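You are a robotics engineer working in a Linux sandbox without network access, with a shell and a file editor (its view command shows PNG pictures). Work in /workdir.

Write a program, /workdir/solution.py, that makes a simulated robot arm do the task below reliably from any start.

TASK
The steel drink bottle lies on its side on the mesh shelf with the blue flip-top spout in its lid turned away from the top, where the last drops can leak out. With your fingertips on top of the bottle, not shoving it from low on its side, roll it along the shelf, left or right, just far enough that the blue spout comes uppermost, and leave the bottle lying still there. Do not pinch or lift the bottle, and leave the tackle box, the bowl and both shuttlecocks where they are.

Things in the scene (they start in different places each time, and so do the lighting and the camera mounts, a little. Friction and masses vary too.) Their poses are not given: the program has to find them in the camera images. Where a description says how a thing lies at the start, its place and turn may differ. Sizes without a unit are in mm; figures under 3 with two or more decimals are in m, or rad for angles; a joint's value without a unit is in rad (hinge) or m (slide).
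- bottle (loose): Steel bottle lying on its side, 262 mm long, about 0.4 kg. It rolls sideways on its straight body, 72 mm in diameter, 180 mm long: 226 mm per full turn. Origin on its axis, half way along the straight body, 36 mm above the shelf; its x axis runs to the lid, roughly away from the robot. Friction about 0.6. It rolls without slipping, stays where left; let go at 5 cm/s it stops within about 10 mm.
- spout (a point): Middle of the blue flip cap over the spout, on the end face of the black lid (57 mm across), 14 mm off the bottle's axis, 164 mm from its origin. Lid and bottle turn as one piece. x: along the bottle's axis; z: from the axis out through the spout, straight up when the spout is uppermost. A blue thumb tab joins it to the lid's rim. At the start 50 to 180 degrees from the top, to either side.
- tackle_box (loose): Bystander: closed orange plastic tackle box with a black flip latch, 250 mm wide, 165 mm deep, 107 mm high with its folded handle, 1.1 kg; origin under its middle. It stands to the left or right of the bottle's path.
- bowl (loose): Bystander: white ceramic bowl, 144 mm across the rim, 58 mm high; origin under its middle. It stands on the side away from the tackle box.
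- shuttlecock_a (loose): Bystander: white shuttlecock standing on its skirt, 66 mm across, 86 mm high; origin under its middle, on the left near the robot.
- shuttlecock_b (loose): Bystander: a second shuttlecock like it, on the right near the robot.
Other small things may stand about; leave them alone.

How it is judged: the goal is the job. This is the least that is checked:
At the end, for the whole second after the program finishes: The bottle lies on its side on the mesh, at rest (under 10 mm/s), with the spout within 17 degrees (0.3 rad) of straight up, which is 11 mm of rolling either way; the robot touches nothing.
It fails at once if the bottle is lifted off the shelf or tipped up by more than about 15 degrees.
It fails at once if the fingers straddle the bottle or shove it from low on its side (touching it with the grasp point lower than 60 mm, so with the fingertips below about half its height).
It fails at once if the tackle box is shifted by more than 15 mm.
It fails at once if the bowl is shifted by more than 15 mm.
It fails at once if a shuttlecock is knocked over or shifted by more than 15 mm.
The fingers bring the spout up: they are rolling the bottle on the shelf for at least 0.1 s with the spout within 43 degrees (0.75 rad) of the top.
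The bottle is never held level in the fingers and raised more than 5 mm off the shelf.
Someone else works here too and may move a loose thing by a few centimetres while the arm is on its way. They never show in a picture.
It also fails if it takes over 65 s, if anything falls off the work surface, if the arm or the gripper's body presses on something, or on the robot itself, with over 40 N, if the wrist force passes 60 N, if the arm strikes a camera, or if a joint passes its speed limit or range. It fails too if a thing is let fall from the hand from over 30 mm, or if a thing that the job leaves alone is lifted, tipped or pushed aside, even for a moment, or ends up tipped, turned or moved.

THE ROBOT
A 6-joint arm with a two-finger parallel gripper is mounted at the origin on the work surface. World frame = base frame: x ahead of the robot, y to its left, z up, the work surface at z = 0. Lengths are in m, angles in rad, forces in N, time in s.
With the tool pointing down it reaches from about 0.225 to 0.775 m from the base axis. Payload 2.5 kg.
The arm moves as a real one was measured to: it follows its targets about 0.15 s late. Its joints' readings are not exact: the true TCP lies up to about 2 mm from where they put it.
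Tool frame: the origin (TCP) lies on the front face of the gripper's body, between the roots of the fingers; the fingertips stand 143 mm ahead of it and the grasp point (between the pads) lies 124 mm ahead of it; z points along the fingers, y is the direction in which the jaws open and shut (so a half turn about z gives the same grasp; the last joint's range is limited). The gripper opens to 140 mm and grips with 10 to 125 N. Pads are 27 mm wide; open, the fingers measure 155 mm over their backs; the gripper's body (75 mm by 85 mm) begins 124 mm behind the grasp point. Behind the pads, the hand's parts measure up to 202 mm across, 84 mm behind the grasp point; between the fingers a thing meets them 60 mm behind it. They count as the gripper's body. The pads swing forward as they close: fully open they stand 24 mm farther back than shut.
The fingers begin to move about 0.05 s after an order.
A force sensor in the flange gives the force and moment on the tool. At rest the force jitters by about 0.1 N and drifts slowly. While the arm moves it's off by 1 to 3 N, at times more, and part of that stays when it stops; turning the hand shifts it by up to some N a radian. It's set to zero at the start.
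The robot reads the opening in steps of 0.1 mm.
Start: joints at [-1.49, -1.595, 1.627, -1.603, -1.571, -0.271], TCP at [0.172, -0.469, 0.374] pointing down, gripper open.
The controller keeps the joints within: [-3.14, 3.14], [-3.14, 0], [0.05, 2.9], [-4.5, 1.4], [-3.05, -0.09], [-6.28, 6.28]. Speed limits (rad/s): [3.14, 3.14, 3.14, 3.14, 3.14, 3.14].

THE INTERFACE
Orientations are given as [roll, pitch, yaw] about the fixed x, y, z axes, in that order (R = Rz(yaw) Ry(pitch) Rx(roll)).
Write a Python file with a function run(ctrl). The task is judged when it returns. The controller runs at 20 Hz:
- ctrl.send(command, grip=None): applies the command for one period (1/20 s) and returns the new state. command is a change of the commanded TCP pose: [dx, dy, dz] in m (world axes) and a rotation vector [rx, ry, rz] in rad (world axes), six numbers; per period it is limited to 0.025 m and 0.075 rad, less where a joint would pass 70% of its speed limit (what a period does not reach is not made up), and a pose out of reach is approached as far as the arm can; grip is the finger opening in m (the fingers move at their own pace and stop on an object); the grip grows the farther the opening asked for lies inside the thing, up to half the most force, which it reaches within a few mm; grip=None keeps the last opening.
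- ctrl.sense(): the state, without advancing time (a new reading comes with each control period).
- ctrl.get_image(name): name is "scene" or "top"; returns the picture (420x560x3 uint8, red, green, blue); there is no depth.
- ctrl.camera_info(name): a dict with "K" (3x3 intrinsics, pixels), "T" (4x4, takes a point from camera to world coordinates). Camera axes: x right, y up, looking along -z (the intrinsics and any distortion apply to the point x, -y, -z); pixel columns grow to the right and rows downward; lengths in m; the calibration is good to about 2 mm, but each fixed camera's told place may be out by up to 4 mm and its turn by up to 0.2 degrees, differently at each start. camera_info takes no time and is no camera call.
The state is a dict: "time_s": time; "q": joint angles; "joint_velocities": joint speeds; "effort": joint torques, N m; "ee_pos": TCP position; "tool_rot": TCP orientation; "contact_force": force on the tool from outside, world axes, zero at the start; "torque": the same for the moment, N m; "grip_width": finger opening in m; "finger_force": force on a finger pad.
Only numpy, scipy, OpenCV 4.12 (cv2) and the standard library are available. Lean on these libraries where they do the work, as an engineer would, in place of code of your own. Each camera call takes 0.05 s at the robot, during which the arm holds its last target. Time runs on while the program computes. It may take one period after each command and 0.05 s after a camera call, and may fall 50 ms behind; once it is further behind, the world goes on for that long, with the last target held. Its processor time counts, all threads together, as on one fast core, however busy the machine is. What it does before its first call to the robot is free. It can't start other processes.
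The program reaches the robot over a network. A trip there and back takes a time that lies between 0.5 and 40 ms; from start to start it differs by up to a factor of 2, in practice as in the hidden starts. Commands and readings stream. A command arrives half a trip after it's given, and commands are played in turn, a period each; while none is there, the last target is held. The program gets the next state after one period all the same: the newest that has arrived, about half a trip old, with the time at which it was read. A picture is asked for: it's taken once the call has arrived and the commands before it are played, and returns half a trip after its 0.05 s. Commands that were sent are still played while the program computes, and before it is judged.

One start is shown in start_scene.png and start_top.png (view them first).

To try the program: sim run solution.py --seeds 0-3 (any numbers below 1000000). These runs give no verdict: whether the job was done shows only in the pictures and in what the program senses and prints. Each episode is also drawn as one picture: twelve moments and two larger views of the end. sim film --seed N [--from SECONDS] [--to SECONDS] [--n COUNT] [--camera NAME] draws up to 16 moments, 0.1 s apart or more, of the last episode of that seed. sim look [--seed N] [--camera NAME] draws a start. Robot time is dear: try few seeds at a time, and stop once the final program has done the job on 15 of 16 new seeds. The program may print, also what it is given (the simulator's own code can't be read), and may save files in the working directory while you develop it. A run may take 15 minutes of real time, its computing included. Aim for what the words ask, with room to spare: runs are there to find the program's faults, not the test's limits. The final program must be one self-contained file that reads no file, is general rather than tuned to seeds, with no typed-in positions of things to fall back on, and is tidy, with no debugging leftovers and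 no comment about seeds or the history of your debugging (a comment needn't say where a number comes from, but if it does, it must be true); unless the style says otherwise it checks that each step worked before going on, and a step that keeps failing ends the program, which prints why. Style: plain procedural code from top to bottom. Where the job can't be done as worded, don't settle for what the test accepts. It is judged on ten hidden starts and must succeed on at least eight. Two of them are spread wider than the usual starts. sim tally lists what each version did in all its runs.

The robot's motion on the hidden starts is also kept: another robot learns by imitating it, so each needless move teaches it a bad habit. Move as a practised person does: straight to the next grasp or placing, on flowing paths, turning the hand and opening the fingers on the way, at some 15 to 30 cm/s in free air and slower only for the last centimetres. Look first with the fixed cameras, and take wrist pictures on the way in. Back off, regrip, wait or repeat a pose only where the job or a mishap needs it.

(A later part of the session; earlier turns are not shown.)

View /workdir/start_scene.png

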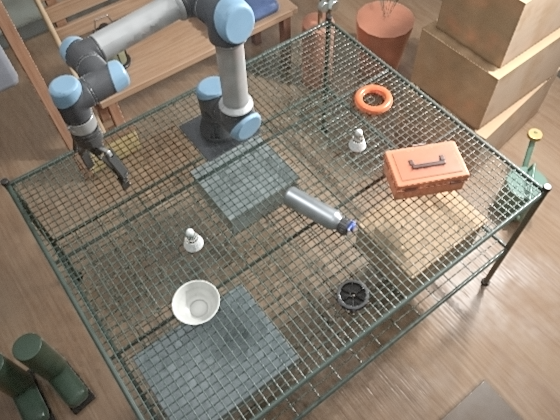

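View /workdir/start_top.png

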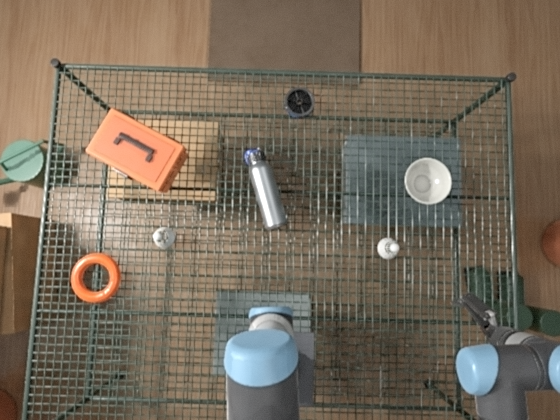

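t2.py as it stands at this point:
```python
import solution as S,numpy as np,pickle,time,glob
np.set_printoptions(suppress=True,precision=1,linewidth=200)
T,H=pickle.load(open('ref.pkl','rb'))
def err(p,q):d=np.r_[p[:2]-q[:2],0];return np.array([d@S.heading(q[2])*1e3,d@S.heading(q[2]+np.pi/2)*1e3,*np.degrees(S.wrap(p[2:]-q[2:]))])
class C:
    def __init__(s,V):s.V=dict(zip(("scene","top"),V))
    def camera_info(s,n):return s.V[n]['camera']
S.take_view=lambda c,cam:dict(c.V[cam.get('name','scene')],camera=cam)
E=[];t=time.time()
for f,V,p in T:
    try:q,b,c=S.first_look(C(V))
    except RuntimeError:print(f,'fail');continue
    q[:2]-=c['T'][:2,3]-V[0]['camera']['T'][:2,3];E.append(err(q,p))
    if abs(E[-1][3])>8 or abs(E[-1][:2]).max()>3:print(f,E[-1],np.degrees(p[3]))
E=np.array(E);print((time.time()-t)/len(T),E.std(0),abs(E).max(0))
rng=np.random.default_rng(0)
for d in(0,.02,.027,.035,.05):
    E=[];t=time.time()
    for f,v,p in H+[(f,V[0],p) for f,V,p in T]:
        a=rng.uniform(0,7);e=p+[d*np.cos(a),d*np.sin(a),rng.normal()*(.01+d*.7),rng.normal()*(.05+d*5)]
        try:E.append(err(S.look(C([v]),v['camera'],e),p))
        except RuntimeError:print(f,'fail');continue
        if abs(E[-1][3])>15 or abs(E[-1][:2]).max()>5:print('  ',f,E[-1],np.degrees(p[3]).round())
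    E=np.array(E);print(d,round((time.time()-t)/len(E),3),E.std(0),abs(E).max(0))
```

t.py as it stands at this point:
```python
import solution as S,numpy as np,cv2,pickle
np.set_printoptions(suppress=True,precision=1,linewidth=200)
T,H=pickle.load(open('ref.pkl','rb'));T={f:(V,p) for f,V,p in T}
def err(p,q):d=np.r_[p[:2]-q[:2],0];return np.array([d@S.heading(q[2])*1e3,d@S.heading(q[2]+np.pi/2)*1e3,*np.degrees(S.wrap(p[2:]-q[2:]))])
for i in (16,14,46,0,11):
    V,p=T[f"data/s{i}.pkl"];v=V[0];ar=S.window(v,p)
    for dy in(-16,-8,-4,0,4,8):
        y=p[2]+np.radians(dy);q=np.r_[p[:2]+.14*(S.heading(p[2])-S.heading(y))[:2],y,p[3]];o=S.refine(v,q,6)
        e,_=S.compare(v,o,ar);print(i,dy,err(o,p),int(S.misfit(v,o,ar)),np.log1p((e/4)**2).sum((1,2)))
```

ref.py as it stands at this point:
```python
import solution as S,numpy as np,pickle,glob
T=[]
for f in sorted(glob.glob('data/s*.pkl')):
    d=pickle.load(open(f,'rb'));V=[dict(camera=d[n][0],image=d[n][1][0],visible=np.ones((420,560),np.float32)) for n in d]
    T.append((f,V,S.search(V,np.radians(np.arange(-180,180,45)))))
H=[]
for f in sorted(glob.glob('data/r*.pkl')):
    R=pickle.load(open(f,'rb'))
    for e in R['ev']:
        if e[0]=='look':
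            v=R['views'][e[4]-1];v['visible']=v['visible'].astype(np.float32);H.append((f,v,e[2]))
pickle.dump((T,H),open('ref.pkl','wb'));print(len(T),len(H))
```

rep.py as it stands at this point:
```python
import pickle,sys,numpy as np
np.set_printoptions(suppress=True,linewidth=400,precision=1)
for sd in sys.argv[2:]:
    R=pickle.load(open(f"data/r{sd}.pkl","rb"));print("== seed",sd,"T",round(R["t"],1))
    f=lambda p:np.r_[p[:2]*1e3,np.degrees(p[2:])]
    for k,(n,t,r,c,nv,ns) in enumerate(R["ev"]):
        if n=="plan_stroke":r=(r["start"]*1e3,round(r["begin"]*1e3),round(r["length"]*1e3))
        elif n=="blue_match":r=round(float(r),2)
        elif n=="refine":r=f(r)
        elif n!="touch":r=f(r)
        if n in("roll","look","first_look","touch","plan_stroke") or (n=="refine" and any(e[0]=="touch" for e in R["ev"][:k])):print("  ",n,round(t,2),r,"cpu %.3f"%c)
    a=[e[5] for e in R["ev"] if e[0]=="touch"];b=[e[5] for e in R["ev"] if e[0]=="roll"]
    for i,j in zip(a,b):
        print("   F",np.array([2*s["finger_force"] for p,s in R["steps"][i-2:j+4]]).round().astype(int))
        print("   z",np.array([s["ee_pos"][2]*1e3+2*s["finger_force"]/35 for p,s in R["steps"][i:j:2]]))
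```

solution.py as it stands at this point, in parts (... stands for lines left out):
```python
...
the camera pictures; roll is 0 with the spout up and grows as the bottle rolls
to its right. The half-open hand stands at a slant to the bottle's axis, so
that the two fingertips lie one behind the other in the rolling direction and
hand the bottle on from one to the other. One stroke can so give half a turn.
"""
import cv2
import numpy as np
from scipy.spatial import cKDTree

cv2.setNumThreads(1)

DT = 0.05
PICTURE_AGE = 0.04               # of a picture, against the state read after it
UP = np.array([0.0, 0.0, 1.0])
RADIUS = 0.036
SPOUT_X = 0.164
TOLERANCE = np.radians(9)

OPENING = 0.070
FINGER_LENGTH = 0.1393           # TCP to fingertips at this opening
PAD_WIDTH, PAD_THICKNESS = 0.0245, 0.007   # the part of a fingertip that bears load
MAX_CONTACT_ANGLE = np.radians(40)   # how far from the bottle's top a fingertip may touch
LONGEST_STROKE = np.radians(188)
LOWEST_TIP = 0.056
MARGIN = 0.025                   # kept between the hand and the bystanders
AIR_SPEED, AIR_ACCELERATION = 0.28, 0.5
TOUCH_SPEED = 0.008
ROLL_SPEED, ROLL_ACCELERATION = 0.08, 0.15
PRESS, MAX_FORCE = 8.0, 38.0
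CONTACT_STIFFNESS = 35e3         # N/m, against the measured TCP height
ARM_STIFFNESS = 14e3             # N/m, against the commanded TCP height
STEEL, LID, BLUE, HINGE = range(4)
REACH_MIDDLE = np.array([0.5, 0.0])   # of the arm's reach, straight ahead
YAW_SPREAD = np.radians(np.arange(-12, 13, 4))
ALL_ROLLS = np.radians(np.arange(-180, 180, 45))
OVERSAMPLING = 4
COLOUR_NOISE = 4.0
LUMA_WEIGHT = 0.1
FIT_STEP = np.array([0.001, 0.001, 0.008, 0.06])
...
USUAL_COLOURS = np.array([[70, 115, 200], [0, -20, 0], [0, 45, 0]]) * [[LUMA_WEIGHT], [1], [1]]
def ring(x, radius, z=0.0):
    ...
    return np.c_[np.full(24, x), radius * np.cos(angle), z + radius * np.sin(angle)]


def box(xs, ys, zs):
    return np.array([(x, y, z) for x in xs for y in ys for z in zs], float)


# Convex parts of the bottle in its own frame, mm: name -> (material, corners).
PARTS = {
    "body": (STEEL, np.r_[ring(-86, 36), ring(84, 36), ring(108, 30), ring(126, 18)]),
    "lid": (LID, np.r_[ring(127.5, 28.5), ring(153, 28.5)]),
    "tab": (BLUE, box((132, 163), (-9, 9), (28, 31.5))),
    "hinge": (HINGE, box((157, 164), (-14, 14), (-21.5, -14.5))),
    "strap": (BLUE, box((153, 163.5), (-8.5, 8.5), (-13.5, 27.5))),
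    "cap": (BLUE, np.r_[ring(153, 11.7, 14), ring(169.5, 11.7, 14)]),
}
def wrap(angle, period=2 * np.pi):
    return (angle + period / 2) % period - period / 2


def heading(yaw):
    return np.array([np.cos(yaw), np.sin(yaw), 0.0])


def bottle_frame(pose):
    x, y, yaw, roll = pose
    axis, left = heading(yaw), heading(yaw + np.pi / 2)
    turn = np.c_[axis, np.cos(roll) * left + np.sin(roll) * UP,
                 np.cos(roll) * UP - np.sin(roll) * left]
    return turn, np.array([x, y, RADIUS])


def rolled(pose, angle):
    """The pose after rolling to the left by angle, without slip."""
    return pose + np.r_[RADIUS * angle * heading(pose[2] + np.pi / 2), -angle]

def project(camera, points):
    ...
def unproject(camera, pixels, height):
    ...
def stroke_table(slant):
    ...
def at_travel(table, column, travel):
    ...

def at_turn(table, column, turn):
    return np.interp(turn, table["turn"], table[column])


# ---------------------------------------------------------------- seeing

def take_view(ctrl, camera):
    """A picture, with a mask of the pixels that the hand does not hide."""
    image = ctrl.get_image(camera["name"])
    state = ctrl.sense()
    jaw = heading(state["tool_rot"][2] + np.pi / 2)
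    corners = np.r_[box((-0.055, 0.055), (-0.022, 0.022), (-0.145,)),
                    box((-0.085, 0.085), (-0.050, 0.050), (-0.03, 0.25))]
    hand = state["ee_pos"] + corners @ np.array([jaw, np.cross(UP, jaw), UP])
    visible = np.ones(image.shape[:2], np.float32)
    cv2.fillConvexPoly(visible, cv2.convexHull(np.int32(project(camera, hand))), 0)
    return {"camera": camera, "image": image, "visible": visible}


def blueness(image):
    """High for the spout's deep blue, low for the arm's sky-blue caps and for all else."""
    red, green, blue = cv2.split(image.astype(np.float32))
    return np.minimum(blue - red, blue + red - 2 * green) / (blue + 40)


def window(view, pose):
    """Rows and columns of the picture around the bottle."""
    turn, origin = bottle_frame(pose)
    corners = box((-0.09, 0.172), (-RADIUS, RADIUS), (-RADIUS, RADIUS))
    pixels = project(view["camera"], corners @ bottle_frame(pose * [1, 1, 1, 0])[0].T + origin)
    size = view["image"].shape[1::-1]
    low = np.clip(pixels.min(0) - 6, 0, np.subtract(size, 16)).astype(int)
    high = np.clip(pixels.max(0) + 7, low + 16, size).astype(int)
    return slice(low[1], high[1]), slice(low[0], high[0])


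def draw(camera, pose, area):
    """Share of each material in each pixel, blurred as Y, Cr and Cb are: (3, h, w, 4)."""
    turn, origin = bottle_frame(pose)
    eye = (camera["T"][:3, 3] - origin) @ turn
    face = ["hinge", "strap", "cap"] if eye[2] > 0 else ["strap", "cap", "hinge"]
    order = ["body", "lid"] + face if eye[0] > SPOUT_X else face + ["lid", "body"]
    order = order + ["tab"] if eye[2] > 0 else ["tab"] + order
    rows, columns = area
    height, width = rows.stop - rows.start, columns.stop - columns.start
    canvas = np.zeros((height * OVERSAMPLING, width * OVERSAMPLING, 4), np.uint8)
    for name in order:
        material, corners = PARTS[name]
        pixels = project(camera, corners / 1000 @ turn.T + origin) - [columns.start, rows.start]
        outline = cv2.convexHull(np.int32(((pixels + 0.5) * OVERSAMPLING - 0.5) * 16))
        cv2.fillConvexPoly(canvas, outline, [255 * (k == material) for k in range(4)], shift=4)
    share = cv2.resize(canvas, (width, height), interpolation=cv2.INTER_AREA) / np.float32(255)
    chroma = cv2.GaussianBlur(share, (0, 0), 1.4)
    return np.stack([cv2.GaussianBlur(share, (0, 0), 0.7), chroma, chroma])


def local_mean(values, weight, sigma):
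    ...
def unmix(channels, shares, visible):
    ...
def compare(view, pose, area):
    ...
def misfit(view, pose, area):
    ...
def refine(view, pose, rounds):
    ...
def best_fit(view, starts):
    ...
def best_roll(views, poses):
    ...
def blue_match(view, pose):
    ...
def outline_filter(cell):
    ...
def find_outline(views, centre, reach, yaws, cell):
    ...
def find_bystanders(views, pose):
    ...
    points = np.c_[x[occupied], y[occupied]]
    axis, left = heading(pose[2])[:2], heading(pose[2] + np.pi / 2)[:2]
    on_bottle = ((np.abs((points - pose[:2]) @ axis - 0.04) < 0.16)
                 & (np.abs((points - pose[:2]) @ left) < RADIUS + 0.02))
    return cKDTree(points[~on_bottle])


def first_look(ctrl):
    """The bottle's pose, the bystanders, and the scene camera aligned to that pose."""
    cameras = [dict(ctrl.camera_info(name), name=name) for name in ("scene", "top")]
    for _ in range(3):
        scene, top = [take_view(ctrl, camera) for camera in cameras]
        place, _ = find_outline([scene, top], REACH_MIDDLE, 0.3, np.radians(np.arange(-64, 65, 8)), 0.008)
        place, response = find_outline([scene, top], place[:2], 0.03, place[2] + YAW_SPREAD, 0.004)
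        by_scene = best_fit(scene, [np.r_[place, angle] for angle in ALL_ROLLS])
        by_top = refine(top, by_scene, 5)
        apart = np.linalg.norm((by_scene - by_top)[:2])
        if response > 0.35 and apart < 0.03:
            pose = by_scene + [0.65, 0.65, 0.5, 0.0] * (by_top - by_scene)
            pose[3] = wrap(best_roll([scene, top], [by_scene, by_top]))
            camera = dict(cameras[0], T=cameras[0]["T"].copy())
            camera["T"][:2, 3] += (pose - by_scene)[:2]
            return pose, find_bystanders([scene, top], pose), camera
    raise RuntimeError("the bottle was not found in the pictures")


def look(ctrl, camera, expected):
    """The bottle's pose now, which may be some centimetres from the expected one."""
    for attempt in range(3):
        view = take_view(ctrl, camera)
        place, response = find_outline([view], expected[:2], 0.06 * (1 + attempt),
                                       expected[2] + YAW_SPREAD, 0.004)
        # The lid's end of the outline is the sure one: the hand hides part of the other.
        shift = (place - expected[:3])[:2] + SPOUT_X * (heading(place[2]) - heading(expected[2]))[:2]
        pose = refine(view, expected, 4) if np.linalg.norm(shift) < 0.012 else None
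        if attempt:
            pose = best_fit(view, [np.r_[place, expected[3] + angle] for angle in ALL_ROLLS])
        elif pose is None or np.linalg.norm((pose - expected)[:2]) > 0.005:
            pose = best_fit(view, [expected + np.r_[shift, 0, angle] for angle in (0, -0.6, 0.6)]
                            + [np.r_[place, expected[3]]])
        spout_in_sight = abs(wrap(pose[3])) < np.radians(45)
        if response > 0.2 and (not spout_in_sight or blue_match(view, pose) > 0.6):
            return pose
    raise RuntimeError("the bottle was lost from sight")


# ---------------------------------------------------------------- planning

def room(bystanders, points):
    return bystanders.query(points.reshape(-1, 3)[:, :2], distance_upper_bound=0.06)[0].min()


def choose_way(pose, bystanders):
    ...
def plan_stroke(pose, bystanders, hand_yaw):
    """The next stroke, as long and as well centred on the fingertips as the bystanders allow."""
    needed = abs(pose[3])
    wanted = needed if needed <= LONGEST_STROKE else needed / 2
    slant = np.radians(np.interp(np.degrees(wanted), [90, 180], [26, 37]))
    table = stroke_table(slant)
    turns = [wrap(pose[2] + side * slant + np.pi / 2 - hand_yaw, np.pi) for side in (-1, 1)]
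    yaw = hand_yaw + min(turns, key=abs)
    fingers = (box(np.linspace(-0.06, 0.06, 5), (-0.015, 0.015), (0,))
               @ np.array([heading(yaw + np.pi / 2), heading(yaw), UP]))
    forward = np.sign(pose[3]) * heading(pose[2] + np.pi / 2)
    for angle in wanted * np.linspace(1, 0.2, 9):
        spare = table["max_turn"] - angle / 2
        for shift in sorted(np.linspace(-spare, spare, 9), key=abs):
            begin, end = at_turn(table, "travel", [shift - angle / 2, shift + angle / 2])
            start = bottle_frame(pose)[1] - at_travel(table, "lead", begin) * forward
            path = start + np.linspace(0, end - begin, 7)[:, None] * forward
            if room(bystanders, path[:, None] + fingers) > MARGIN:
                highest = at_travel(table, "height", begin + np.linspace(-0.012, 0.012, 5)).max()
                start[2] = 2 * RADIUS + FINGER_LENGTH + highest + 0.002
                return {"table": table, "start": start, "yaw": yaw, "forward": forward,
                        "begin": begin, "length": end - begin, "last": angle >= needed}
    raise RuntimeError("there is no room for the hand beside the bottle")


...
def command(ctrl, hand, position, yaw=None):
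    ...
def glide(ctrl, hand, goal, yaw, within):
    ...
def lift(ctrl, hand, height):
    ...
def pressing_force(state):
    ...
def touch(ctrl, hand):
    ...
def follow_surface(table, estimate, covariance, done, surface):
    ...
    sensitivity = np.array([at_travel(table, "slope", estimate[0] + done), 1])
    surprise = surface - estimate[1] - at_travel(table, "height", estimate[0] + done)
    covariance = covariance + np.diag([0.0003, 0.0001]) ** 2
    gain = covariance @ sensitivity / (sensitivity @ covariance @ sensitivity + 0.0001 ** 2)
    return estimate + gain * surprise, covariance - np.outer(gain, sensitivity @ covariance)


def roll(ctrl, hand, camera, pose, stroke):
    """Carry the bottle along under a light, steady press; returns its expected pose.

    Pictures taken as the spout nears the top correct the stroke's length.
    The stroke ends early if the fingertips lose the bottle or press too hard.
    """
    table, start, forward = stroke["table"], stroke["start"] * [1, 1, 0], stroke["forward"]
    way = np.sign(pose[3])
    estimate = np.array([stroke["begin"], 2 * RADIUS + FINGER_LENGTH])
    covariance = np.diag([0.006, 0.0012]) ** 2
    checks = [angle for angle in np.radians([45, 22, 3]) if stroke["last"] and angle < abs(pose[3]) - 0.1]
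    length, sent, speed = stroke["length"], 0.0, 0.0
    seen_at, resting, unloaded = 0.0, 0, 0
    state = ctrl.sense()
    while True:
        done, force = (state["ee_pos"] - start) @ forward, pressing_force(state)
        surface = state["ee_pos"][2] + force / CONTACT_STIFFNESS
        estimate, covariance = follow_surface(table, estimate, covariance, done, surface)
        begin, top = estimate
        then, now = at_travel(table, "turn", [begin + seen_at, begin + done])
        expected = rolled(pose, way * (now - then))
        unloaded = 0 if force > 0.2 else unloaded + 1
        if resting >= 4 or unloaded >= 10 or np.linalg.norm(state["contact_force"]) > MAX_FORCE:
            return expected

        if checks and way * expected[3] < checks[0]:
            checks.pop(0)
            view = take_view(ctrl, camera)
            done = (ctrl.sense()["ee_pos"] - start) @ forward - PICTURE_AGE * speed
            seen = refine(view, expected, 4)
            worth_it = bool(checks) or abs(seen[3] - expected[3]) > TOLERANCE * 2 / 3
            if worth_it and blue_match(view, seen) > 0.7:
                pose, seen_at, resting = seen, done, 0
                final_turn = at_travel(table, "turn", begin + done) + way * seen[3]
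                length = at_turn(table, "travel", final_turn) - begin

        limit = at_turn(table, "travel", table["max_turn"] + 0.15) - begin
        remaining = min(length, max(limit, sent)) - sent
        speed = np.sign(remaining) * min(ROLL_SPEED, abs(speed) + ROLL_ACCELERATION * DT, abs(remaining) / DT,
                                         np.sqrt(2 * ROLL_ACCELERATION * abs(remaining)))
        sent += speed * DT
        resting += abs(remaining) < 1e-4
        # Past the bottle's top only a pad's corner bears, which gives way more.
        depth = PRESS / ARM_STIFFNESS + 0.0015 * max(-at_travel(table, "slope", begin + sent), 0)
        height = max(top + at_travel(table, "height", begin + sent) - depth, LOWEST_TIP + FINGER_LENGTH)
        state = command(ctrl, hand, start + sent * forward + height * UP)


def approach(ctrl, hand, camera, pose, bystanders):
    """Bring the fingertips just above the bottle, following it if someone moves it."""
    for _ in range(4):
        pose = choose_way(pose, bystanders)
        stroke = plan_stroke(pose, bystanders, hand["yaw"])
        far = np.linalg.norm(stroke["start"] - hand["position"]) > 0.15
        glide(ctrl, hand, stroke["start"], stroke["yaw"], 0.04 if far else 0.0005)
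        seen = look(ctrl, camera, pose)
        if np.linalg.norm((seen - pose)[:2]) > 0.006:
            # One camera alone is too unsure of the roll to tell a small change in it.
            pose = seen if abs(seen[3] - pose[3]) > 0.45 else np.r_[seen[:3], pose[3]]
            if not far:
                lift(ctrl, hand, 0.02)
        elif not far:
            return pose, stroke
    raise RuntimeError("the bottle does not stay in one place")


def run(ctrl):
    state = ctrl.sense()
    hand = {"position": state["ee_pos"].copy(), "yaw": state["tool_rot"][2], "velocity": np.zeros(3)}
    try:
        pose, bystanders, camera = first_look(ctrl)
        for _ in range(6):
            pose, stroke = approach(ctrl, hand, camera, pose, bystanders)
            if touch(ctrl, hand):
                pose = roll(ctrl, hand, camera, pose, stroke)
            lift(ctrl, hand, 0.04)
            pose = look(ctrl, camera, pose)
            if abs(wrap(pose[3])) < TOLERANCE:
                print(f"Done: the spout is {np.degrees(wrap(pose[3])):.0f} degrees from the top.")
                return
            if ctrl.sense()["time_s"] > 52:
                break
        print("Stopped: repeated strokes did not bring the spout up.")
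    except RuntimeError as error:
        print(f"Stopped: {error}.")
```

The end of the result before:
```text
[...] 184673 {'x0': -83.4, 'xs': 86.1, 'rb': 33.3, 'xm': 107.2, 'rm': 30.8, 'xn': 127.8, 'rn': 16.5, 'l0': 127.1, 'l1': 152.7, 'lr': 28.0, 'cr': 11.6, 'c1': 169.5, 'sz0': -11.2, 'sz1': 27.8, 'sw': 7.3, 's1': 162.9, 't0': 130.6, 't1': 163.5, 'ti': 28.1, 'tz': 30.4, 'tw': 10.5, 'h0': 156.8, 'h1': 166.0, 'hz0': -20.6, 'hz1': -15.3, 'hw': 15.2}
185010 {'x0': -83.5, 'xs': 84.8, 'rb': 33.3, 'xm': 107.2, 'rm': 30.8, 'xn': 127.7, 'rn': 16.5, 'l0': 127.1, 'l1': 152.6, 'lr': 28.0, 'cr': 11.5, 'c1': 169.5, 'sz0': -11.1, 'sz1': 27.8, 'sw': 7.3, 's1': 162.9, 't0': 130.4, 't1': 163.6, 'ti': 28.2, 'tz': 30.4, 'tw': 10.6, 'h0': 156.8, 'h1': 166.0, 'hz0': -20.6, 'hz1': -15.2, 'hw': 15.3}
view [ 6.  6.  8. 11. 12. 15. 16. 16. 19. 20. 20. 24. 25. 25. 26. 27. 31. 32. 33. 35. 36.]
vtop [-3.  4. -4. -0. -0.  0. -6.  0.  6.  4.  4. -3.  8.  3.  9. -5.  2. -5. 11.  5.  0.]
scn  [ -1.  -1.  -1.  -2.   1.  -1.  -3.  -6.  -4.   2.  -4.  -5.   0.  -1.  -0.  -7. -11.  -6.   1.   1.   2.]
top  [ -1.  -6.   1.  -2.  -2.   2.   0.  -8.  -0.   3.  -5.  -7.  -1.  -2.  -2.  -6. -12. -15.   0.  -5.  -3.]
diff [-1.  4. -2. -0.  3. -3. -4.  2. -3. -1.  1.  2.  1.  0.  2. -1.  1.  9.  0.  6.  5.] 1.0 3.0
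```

```bash
cd /workdir; export OMP_NUM_THREADS=1; python3 - <<'E'
s=open('solution.py').read()
a=s.index("# Convex parts");b=s.index("def wrap")
s=s[:a]+'''# Convex parts of the bottle as they show in the pictures, in its own frame, mm.
PARTS = {
    "body": (STEEL, np.r_[ring(-83.5, 33.3), ring(85, 33.3), ring(107, 30.8), ring(127.5, 16.5)]),
    "lid": (LID, np.r_[ring(127, 28), ring(152.5, 28)]),
    "tab": (BLUE, box((130.5, 163.5), (-10.5, 10.5), (28.2, 30.4))),
    "hinge": (HINGE, box((157, 166), (-15.2, 15.2), (-20.6, -15.2))),
    "strap": (BLUE, box((152.5, 163), (-7.3, 7.3), (-11, 27.8))),
    "cap": (BLUE, np.r_[ring(152.5, 11.5, 14), ring(169.5, 11.5, 14)]),
}


'''+s[b:]
open('solution.py','w').write(s)
E
cat > t3.py <<'E'
import solution as S,numpy as np,pickle,glob
from solution import *
np.set_printoptions(suppress=True,precision=1,linewidth=220)
O=[]
for f in sorted(glob.glob('data/r*.pkl')):
    R=pickle.load(open(f,'rb'));l=[e for e in R['ev'] if e[0]=='look']
    if not l:continue
    for v in R['views']:v['visible']=v['visible'].astype(np.float32)
    p0=[e[2] for e in R['ev'] if e[0]=='first_look'][0];V=R['views'][:2];a=refine(V[0],p0,8);b=refine(V[1],a,8);r0=best_roll(V,[a,b])
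    tt=[e for e in R['ev'] if e[0]=='touch'][0];h=[e for e in l if e[1]<=tt[1]][-1];ph=refine(R['views'][h[4]-1],h[2],6);pe=refine(R['views'][l[-1][4]-1],l[-1][2],8)
    dr=wrap(r0-(pe-ph)[:2]@heading((ph[2]+pe[2])/2+np.pi/2)[:2]/RADIUS);Q=[refine(v,pe,10) for v in R['views'][-2:]]
    t,o=bottle_frame(pe*[1,1,1,0]);e=(V[0]['camera']['T'][:3,3]-o)@t
    O.append(np.r_[int(f[6:-4]),np.degrees([np.arctan2(-e[1],e[2]),wrap(r0),dr,wrap(pe[3]),wrap(Q[1][3])])])
O=np.array(O);O=O[O[:,1].argsort()];print("seed view start dead scene top");print(O)
for i,j in((3,4),(3,5),(4,5)):print(i,j,(O[:,i]-O[:,j]).mean(),(O[:,i]-O[:,j]).std())
E
python3 t3.py; python3 t2.py
```

```text
seed view start dead scene top
[[  23.     5.5 -140.    -2.8   -1.    -0.5]
 [  15.     5.6 -158.    -3.1   -1.4   -5.4]
 [  10.     7.8 -171.2    3.6   -1.5    1.1]
 [  17.    11.2  106.4   -0.2   -3.    -2.2]
 [  21.    11.8 -137.8    9.7    2.    -1.9]
 [  31.    14.6 -146.3  -12.6   -0.2    2.8]
 [  25.    15.7   55.7    3.8   -3.1    0.8]
 [   6.    16.4  -47.8   -4.6   -5.6   -7.7]
 [   3.    19.4   76.8   -3.3   -3.7   -0.4]
 [  19.    19.4  127.5   -2.2    3.5    2.5]
 [  18.    20.1  -57.3   -8.2   -3.5   -4.8]
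 [  16.    23.  -146.6  -15.7   -3.8   -6.9]
 [   1.    25.   143.2    4.8    0.1   -1.3]
 [  22.    25.2  175.1    6.4   -1.6   -2. ]
 [  20.    25.8  156.6   -0.9   -0.8   -2.4]
 [  24.    27.3 -159.7   -3.8   -6.6   -6.2]
 [  47.    30.9  -47.3    2.   -10.3  -12. ]
 [  74.    32.2 -169.9  -18.6   -6.2  -15.4]
 [   7.    33.   118.6  -12.4    1.2    0.6]
 [   5.    34.6   67.5   -3.1    0.8   -4.6]
 [  53.    36.5   81.5   -1.1    2.1   -3.6]]
3 4 -0.9412133634069066 7.195936063838885
3 5 0.3397106103184273 6.998295928300059
4 5 1.2809239737253344 3.1696186405745057
data/s18.pkl [-0.   1.6 -0.1  8.1] -58.39875787959431
data/s27.pkl [ 0.8  2.  -0.2 20.7] -83.13542214594035
data/s32.pkl [ 0.2  3.4 -0.8 -6.3] -130.9971707599632
data/s51.pkl [ 1.8  1.8 -0.1 21.6] -106.97225082771874
data/s63.pkl [ 0.5  1.7 -0.9 -8.8] 105.1772675546051
data/s67.pkl [-1.   3.  -0.4 -2. ] -145.53459720531123
data/s75.pkl [ 0.8  2.8 -0.6 11.7] -70.1594153664735
data/s8.pkl [ 0.2  1.1 -0.1 17.2] -95.93421589290702
data/s84.pkl [  2.6   1.9  -1.2 -27.1] 139.39704621758335
0.47471092343330384 [0.8 0.9 0.5 6.1] [ 2.6  3.4  1.4 27.1]
0 0.047 [0.6 1.1 0.5 3.1] [ 2.1  2.7  1.5 13.1]
   data/s27.pkl [ 0.8  2.  -0.4 27.2] -83.0
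   data/s37.pkl [  1.8   1.8  -1.1 -21.8] 138.0
   data/s51.pkl [ 2.1  1.9 -0.6 23.1] -107.0
   data/s84.pkl [  2.4   1.7  -0.9 -26.2] 139.0
0.02 0.168 [0.7 1.2 0.6 5.7] [ 2.4  3.4  1.7 27.2]
   data/s27.pkl [ 0.8  2.  -0.5 27.2] -83.0
   data/s37.pkl [  2.    1.7  -1.  -26. ] 138.0
   data/s51.pkl [ 2.1  1.9 -0.6 23.2] -107.0
   data/s84.pkl [  2.5   1.7  -0.9 -27.3] 139.0
0.027 0.153 [0.7 1.2 0.6 5.8] [ 2.5  3.   1.7 27.3]
   data/s27.pkl [ 0.8  2.1 -0.5 27.2] -83.0
   data/s37.pkl [  2.    1.8  -1.1 -23.3] 138.0
   data/s41.pkl [ 0.8  0.8 -0.  24.8] -85.0
   data/s84.pkl [  2.4   1.6  -0.8 -26.4] 139.0
0.035 0.149 [0.7 1.2 0.6 5.7] [ 2.4  3.4  1.7 27.2]
   data/s16.pkl [ 1.  19.5 -8.4  9.7] -144.0
   data/s27.pkl [ 0.8  2.1 -0.5 27.2] -83.0
   data/s37.pkl [  2.    1.6  -1.  -25.2] 138.0
   data/s51.pkl [ 2.   1.9 -0.6 23.4] -107.0
   data/s84.pkl [  2.4   1.6  -0.8 -26.2] 139.0
0.05 0.156 [0.7 2.  0.9 5.7] [ 2.4 19.5  8.4 27.2]
```

```bash
cd /workdir; for a in "74 7.6" "47 5.9" "53 6.3" "5 6.0" "25 5.1" "31 10.8" "16 7.6" "7 7.2" "21 7.5" "15 7.8" "22 7.5" "6 5.3"; do set -- $a; sim film --seed $1 --from $2 --to $(python3 -c "print($2+.1)") --n 1 --camera top; done | awk '{print $NF}' > l.txt; python3 - <<'E'
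import cv2,numpy as np
I=[cv2.imread(l.strip()) for l in open('l.txt') if 'png' in l];print([i.shape for i in I])
I=[cv2.resize(i[i.shape[0]//5:i.shape[0]*3//4,i.shape[1]//4:i.shape[1]*3//4],(420,346)) for i in I]
cv2.imwrite('z.png',np.vstack([np.hstack(I[r:r+4]) for r in(0,4,8)]))
E
```

View /workdir/z.png

```text
[(450, 1200, 3), (450, 1200, 3), (450, 1200, 3), (450, 1200, 3), (450, 1200, 3), (450, 1200, 3), (450, 1200, 3), (450, 1200, 3), (450, 1200, 3), (450, 1200, 3), (450, 1200, 3), (450, 1200, 3)]
```

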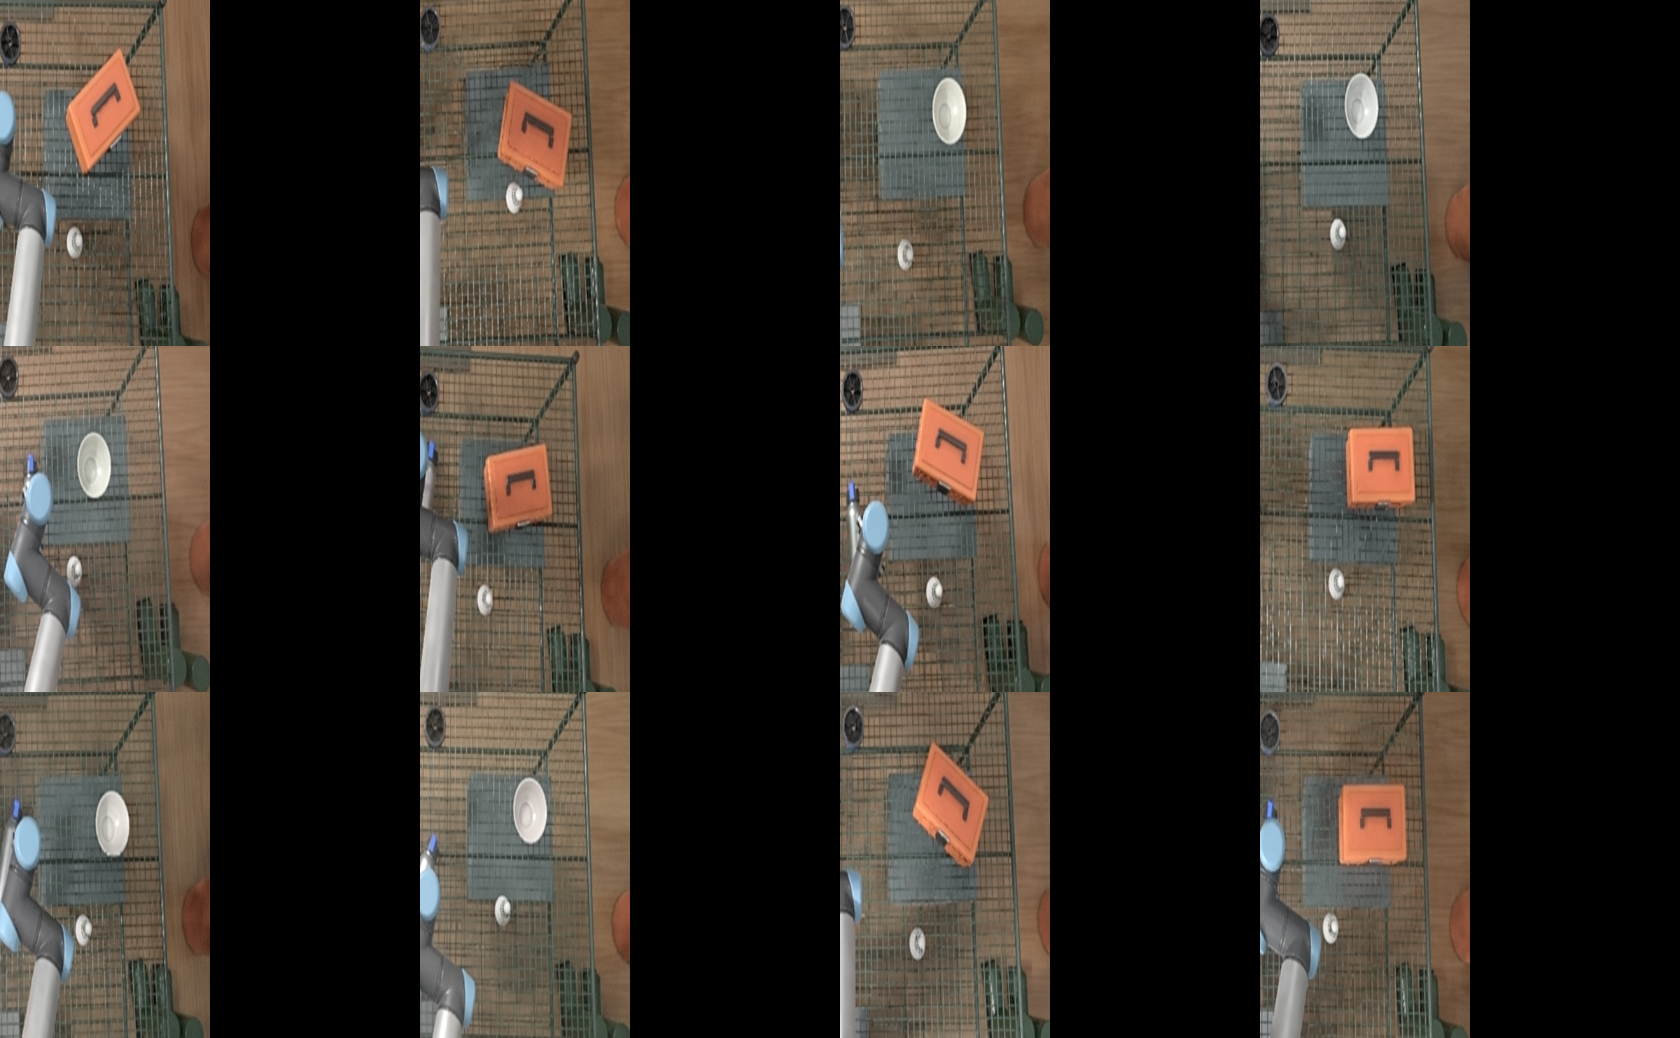

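```bash
cd /workdir; python3 - <<'E'
import cv2,numpy as np
I=[cv2.imread(l.strip()) for l in open('l.txt') if 'png' in l]
I=[cv2.resize(i[120:290,160:380],None,fx=2,fy=2,interpolation=cv2.INTER_CUBIC) for i in I]
cv2.imwrite('z.png',np.vstack([np.hstack(I[r:r+4]) for r in(0,4,8)]))
E
```

View /workdir/z.png

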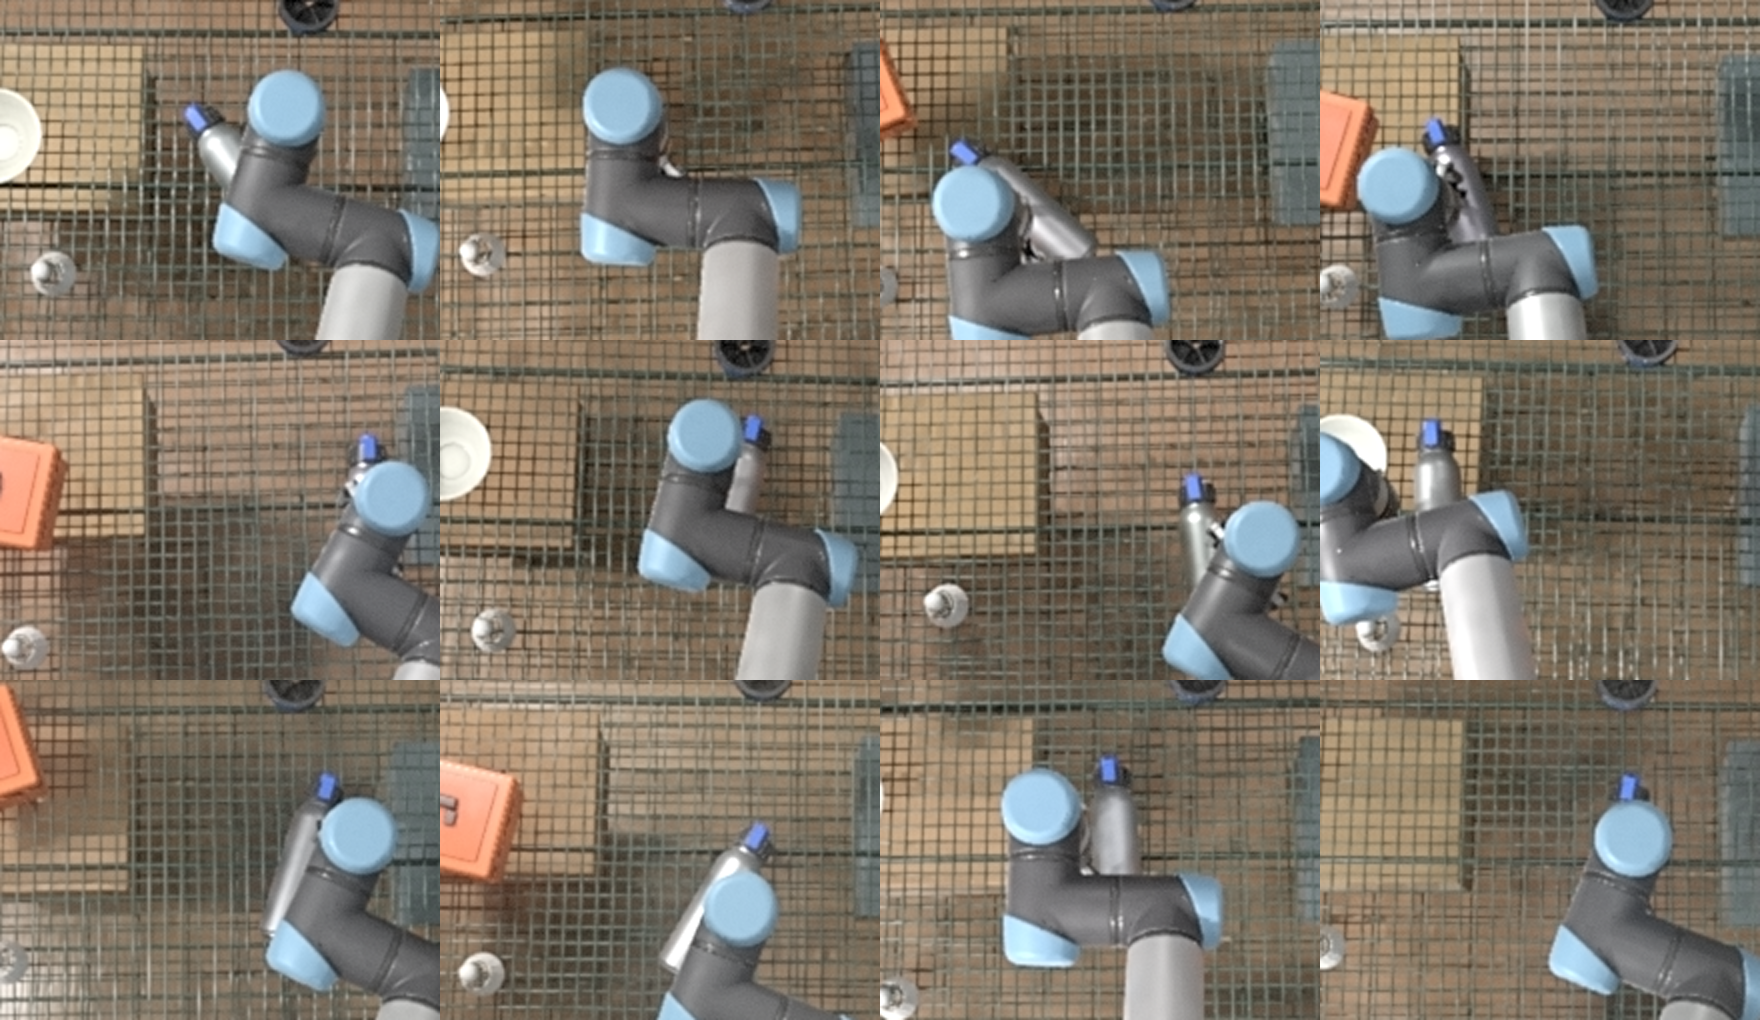

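```bash
cd /workdir; export OMP_NUM_THREADS=1; python3 - <<'E'
s=open('solution.py').read()
def rep(a,b,n=1):
    global s
    assert s.count(a)==n,a
    s=s.replace(a,b)
a=s.index("def take_view");b=s.index("def blueness")
s=s[:a]+'''def take_view(ctrl, camera):
    """A picture, with a mask of the pixels that the hand, wrist and forearm do not hide."""
    image = ctrl.get_image(camera["name"])
    state = ctrl.sense()
    fingers = np.r_[box((-0.022, 0.022), (-0.055, 0.055), (-0.145,)),
                    box((-0.035, 0.035), (-0.085, 0.085), (-0.03, 0.0))]
    wrist = np.r_[ring(0.0, 0.048), ring(0.26, 0.048)][:, ::-1]
    forearm = box((-0.4, -0.04), (-0.2, 0.07), (0.15, 0.27))
    visible = np.ones(image.shape[:2], np.float32)
    for corners, yaw in ((fingers, state["tool_rot"][2]), (wrist, 0), (forearm, state["q"][0])):
        points = state["ee_pos"] + corners @ upright(yaw).T
        cv2.fillConvexPoly(visible, cv2.convexHull(np.int32(project(camera, points))), 0)
    return {"camera": camera, "image": image, "visible": visible}


'''+s[b:]
rep('''def bottle_frame(pose):
    x, y, yaw, roll = pose
    axis, left = heading(yaw), heading(yaw + np.pi / 2)
    turn = np.c_[axis, np.cos(roll) * left + np.sin(roll) * UP,
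                 np.cos(roll) * UP - np.sin(roll) * left]
    return turn, np.array([x, y, RADIUS])
''','''def upright(yaw):
    return np.c_[heading(yaw), heading(yaw + np.pi / 2), UP]


def bottle_frame(pose):
    """The bottle's rotation matrix and origin."""
    return Rotation.from_euler("xz", [pose[3], pose[2]]).as_matrix(), np.r_[pose[:2], RADIUS]
''')
rep("from scipy.spatial import cKDTree\n","from scipy.spatial import cKDTree\nfrom scipy.spatial.transform import Rotation\n")
rep('''    turn, origin = bottle_frame(pose)
    corners = box((-0.09, 0.172), (-RADIUS, RADIUS), (-RADIUS, RADIUS))
    pixels = project(view["camera"], corners @ bottle_frame(pose * [1, 1, 1, 0])[0].T + origin)
''','''    corners = box((-0.09, 0.172), (-RADIUS, RADIUS), (-RADIUS, RADIUS))
    pixels = project(view["camera"], corners @ upright(pose[2]).T + np.r_[pose[:2], RADIUS])
''')
rep('''    fingers = (box(np.linspace(-0.06, 0.06, 5), (-0.015, 0.015), (0,))
               @ np.array([heading(yaw + np.pi / 2), heading(yaw), UP]))
''','''    fingers = box((-0.015, 0.015), np.linspace(-0.06, 0.06, 5), (0,)) @ upright(yaw).T
''')
rep("and the scene camera aligned to that pose","and both cameras shifted to agree on that pose")
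rep('''    cameras = [dict(ctrl.camera_info(name), name=name) for name in ("scene", "top")]
''','''    cameras = {name: dict(ctrl.camera_info(name), name=name) for name in ("scene", "top")}
''')
rep("for camera in cameras]","for camera in cameras.values()]")
rep('''            camera = dict(cameras[0], T=cameras[0]["T"].copy())
            camera["T"][:2, 3] += (pose - by_scene)[:2]
            return pose, find_bystanders([scene, top], pose), camera
''','''            for camera, seen in zip(cameras.values(), (by_scene, by_top)):
                camera["T"] = camera["T"].copy()
                camera["T"][:2, 3] += (pose - seen)[:2]
            return pose, find_bystanders([scene, top], pose), cameras
''')
rep('''# ---------------------------------------------------------------- planning''','''def second_opinion(ctrl, camera, pose):
    """The pose with its roll checked from above, where the wrist leaves the lid in sight."""
    view = take_view(ctrl, camera)
    area = window(view, pose)
    lid = draw(camera, pose, area)[0, ..., LID:].sum(2)
    if (lid * view["visible"][area]).sum() > 0.9 * lid.sum():
        seen = refine(view, pose, 4)
        if blue_match(view, seen) > 0.7:
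            return np.r_[pose[:3], (pose[3] + seen[3]) / 2]
    return pose


# ---------------------------------------------------------------- planning''')
rep("def roll(ctrl, hand, camera,","def roll(ctrl, hand, cameras,")
rep('''            view = take_view(ctrl, camera)
            done =''','''            view = take_view(ctrl, cameras["scene"])
            done =''')
rep('''            worth_it = bool(checks) or abs(seen[3] - expected[3]) > TOLERANCE * 2 / 3
            if worth_it and blue_match(view, seen) > 0.7:
''','''            usable = blue_match(view, seen) > 0.7
            if usable and not checks:
                seen = second_opinion(ctrl, cameras["top"], seen)
                usable = abs(seen[3] - expected[3]) > WORTH_CORRECTING
            if usable:
''')
rep("TOLERANCE = np.radians(9)\n","TOLERANCE = np.radians(9)\nWORTH_CORRECTING = np.radians(3.5)   # while the fingertips still rest on the bottle\n")
a=s.index("def run(")
s=s[:a]+s[a:].replace("bystanders, camera =","bystanders, cameras =").replace("approach(ctrl, hand, camera,",'approach(ctrl, hand, cameras["scene"],').replace("roll(ctrl, hand, camera,","roll(ctrl, hand, cameras,").replace('''            pose = look(ctrl, camera, pose)
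''','''            pose = look(ctrl, cameras["scene"], pose)
            if abs(wrap(pose[3])) < 3 * TOLERANCE:
                pose = second_opinion(ctrl, cameras["top"], pose)
''')
open('solution.py','w').write(s)
E
cat > t.py <<'E'
import solution as S,numpy as np,cv2,pickle
A=[]
for sd in (74,7,25):
  R=pickle.load(open(f'data/r{sd}.pkl','rb'));t=[]
  for v in (R['views'][-3],R['views'][-1],R['views'][1]):
    class C:
        get_image=lambda s,n:v['image'];sense=lambda s:v['after']
    w=S.take_view(C(),v['camera']);t.append((w['image']*(.6+.4*w['visible'][...,None])).astype(np.uint8))
  A.append(np.hstack(t));print(v['after']['q'])
cv2.imwrite('z.png',np.vstack(A)[...,::-1])
E
python3 t.py
```

View /workdir/z.png

```text
[-1.490304 -1.5945    1.6272   -1.6035   -1.5708   -0.271296]
[-1.490304 -1.5945    1.6272   -1.6035   -1.5708   -0.271308]
[-1.490304 -1.5945    1.6272   -1.6035   -1.5708   -0.271296]
```

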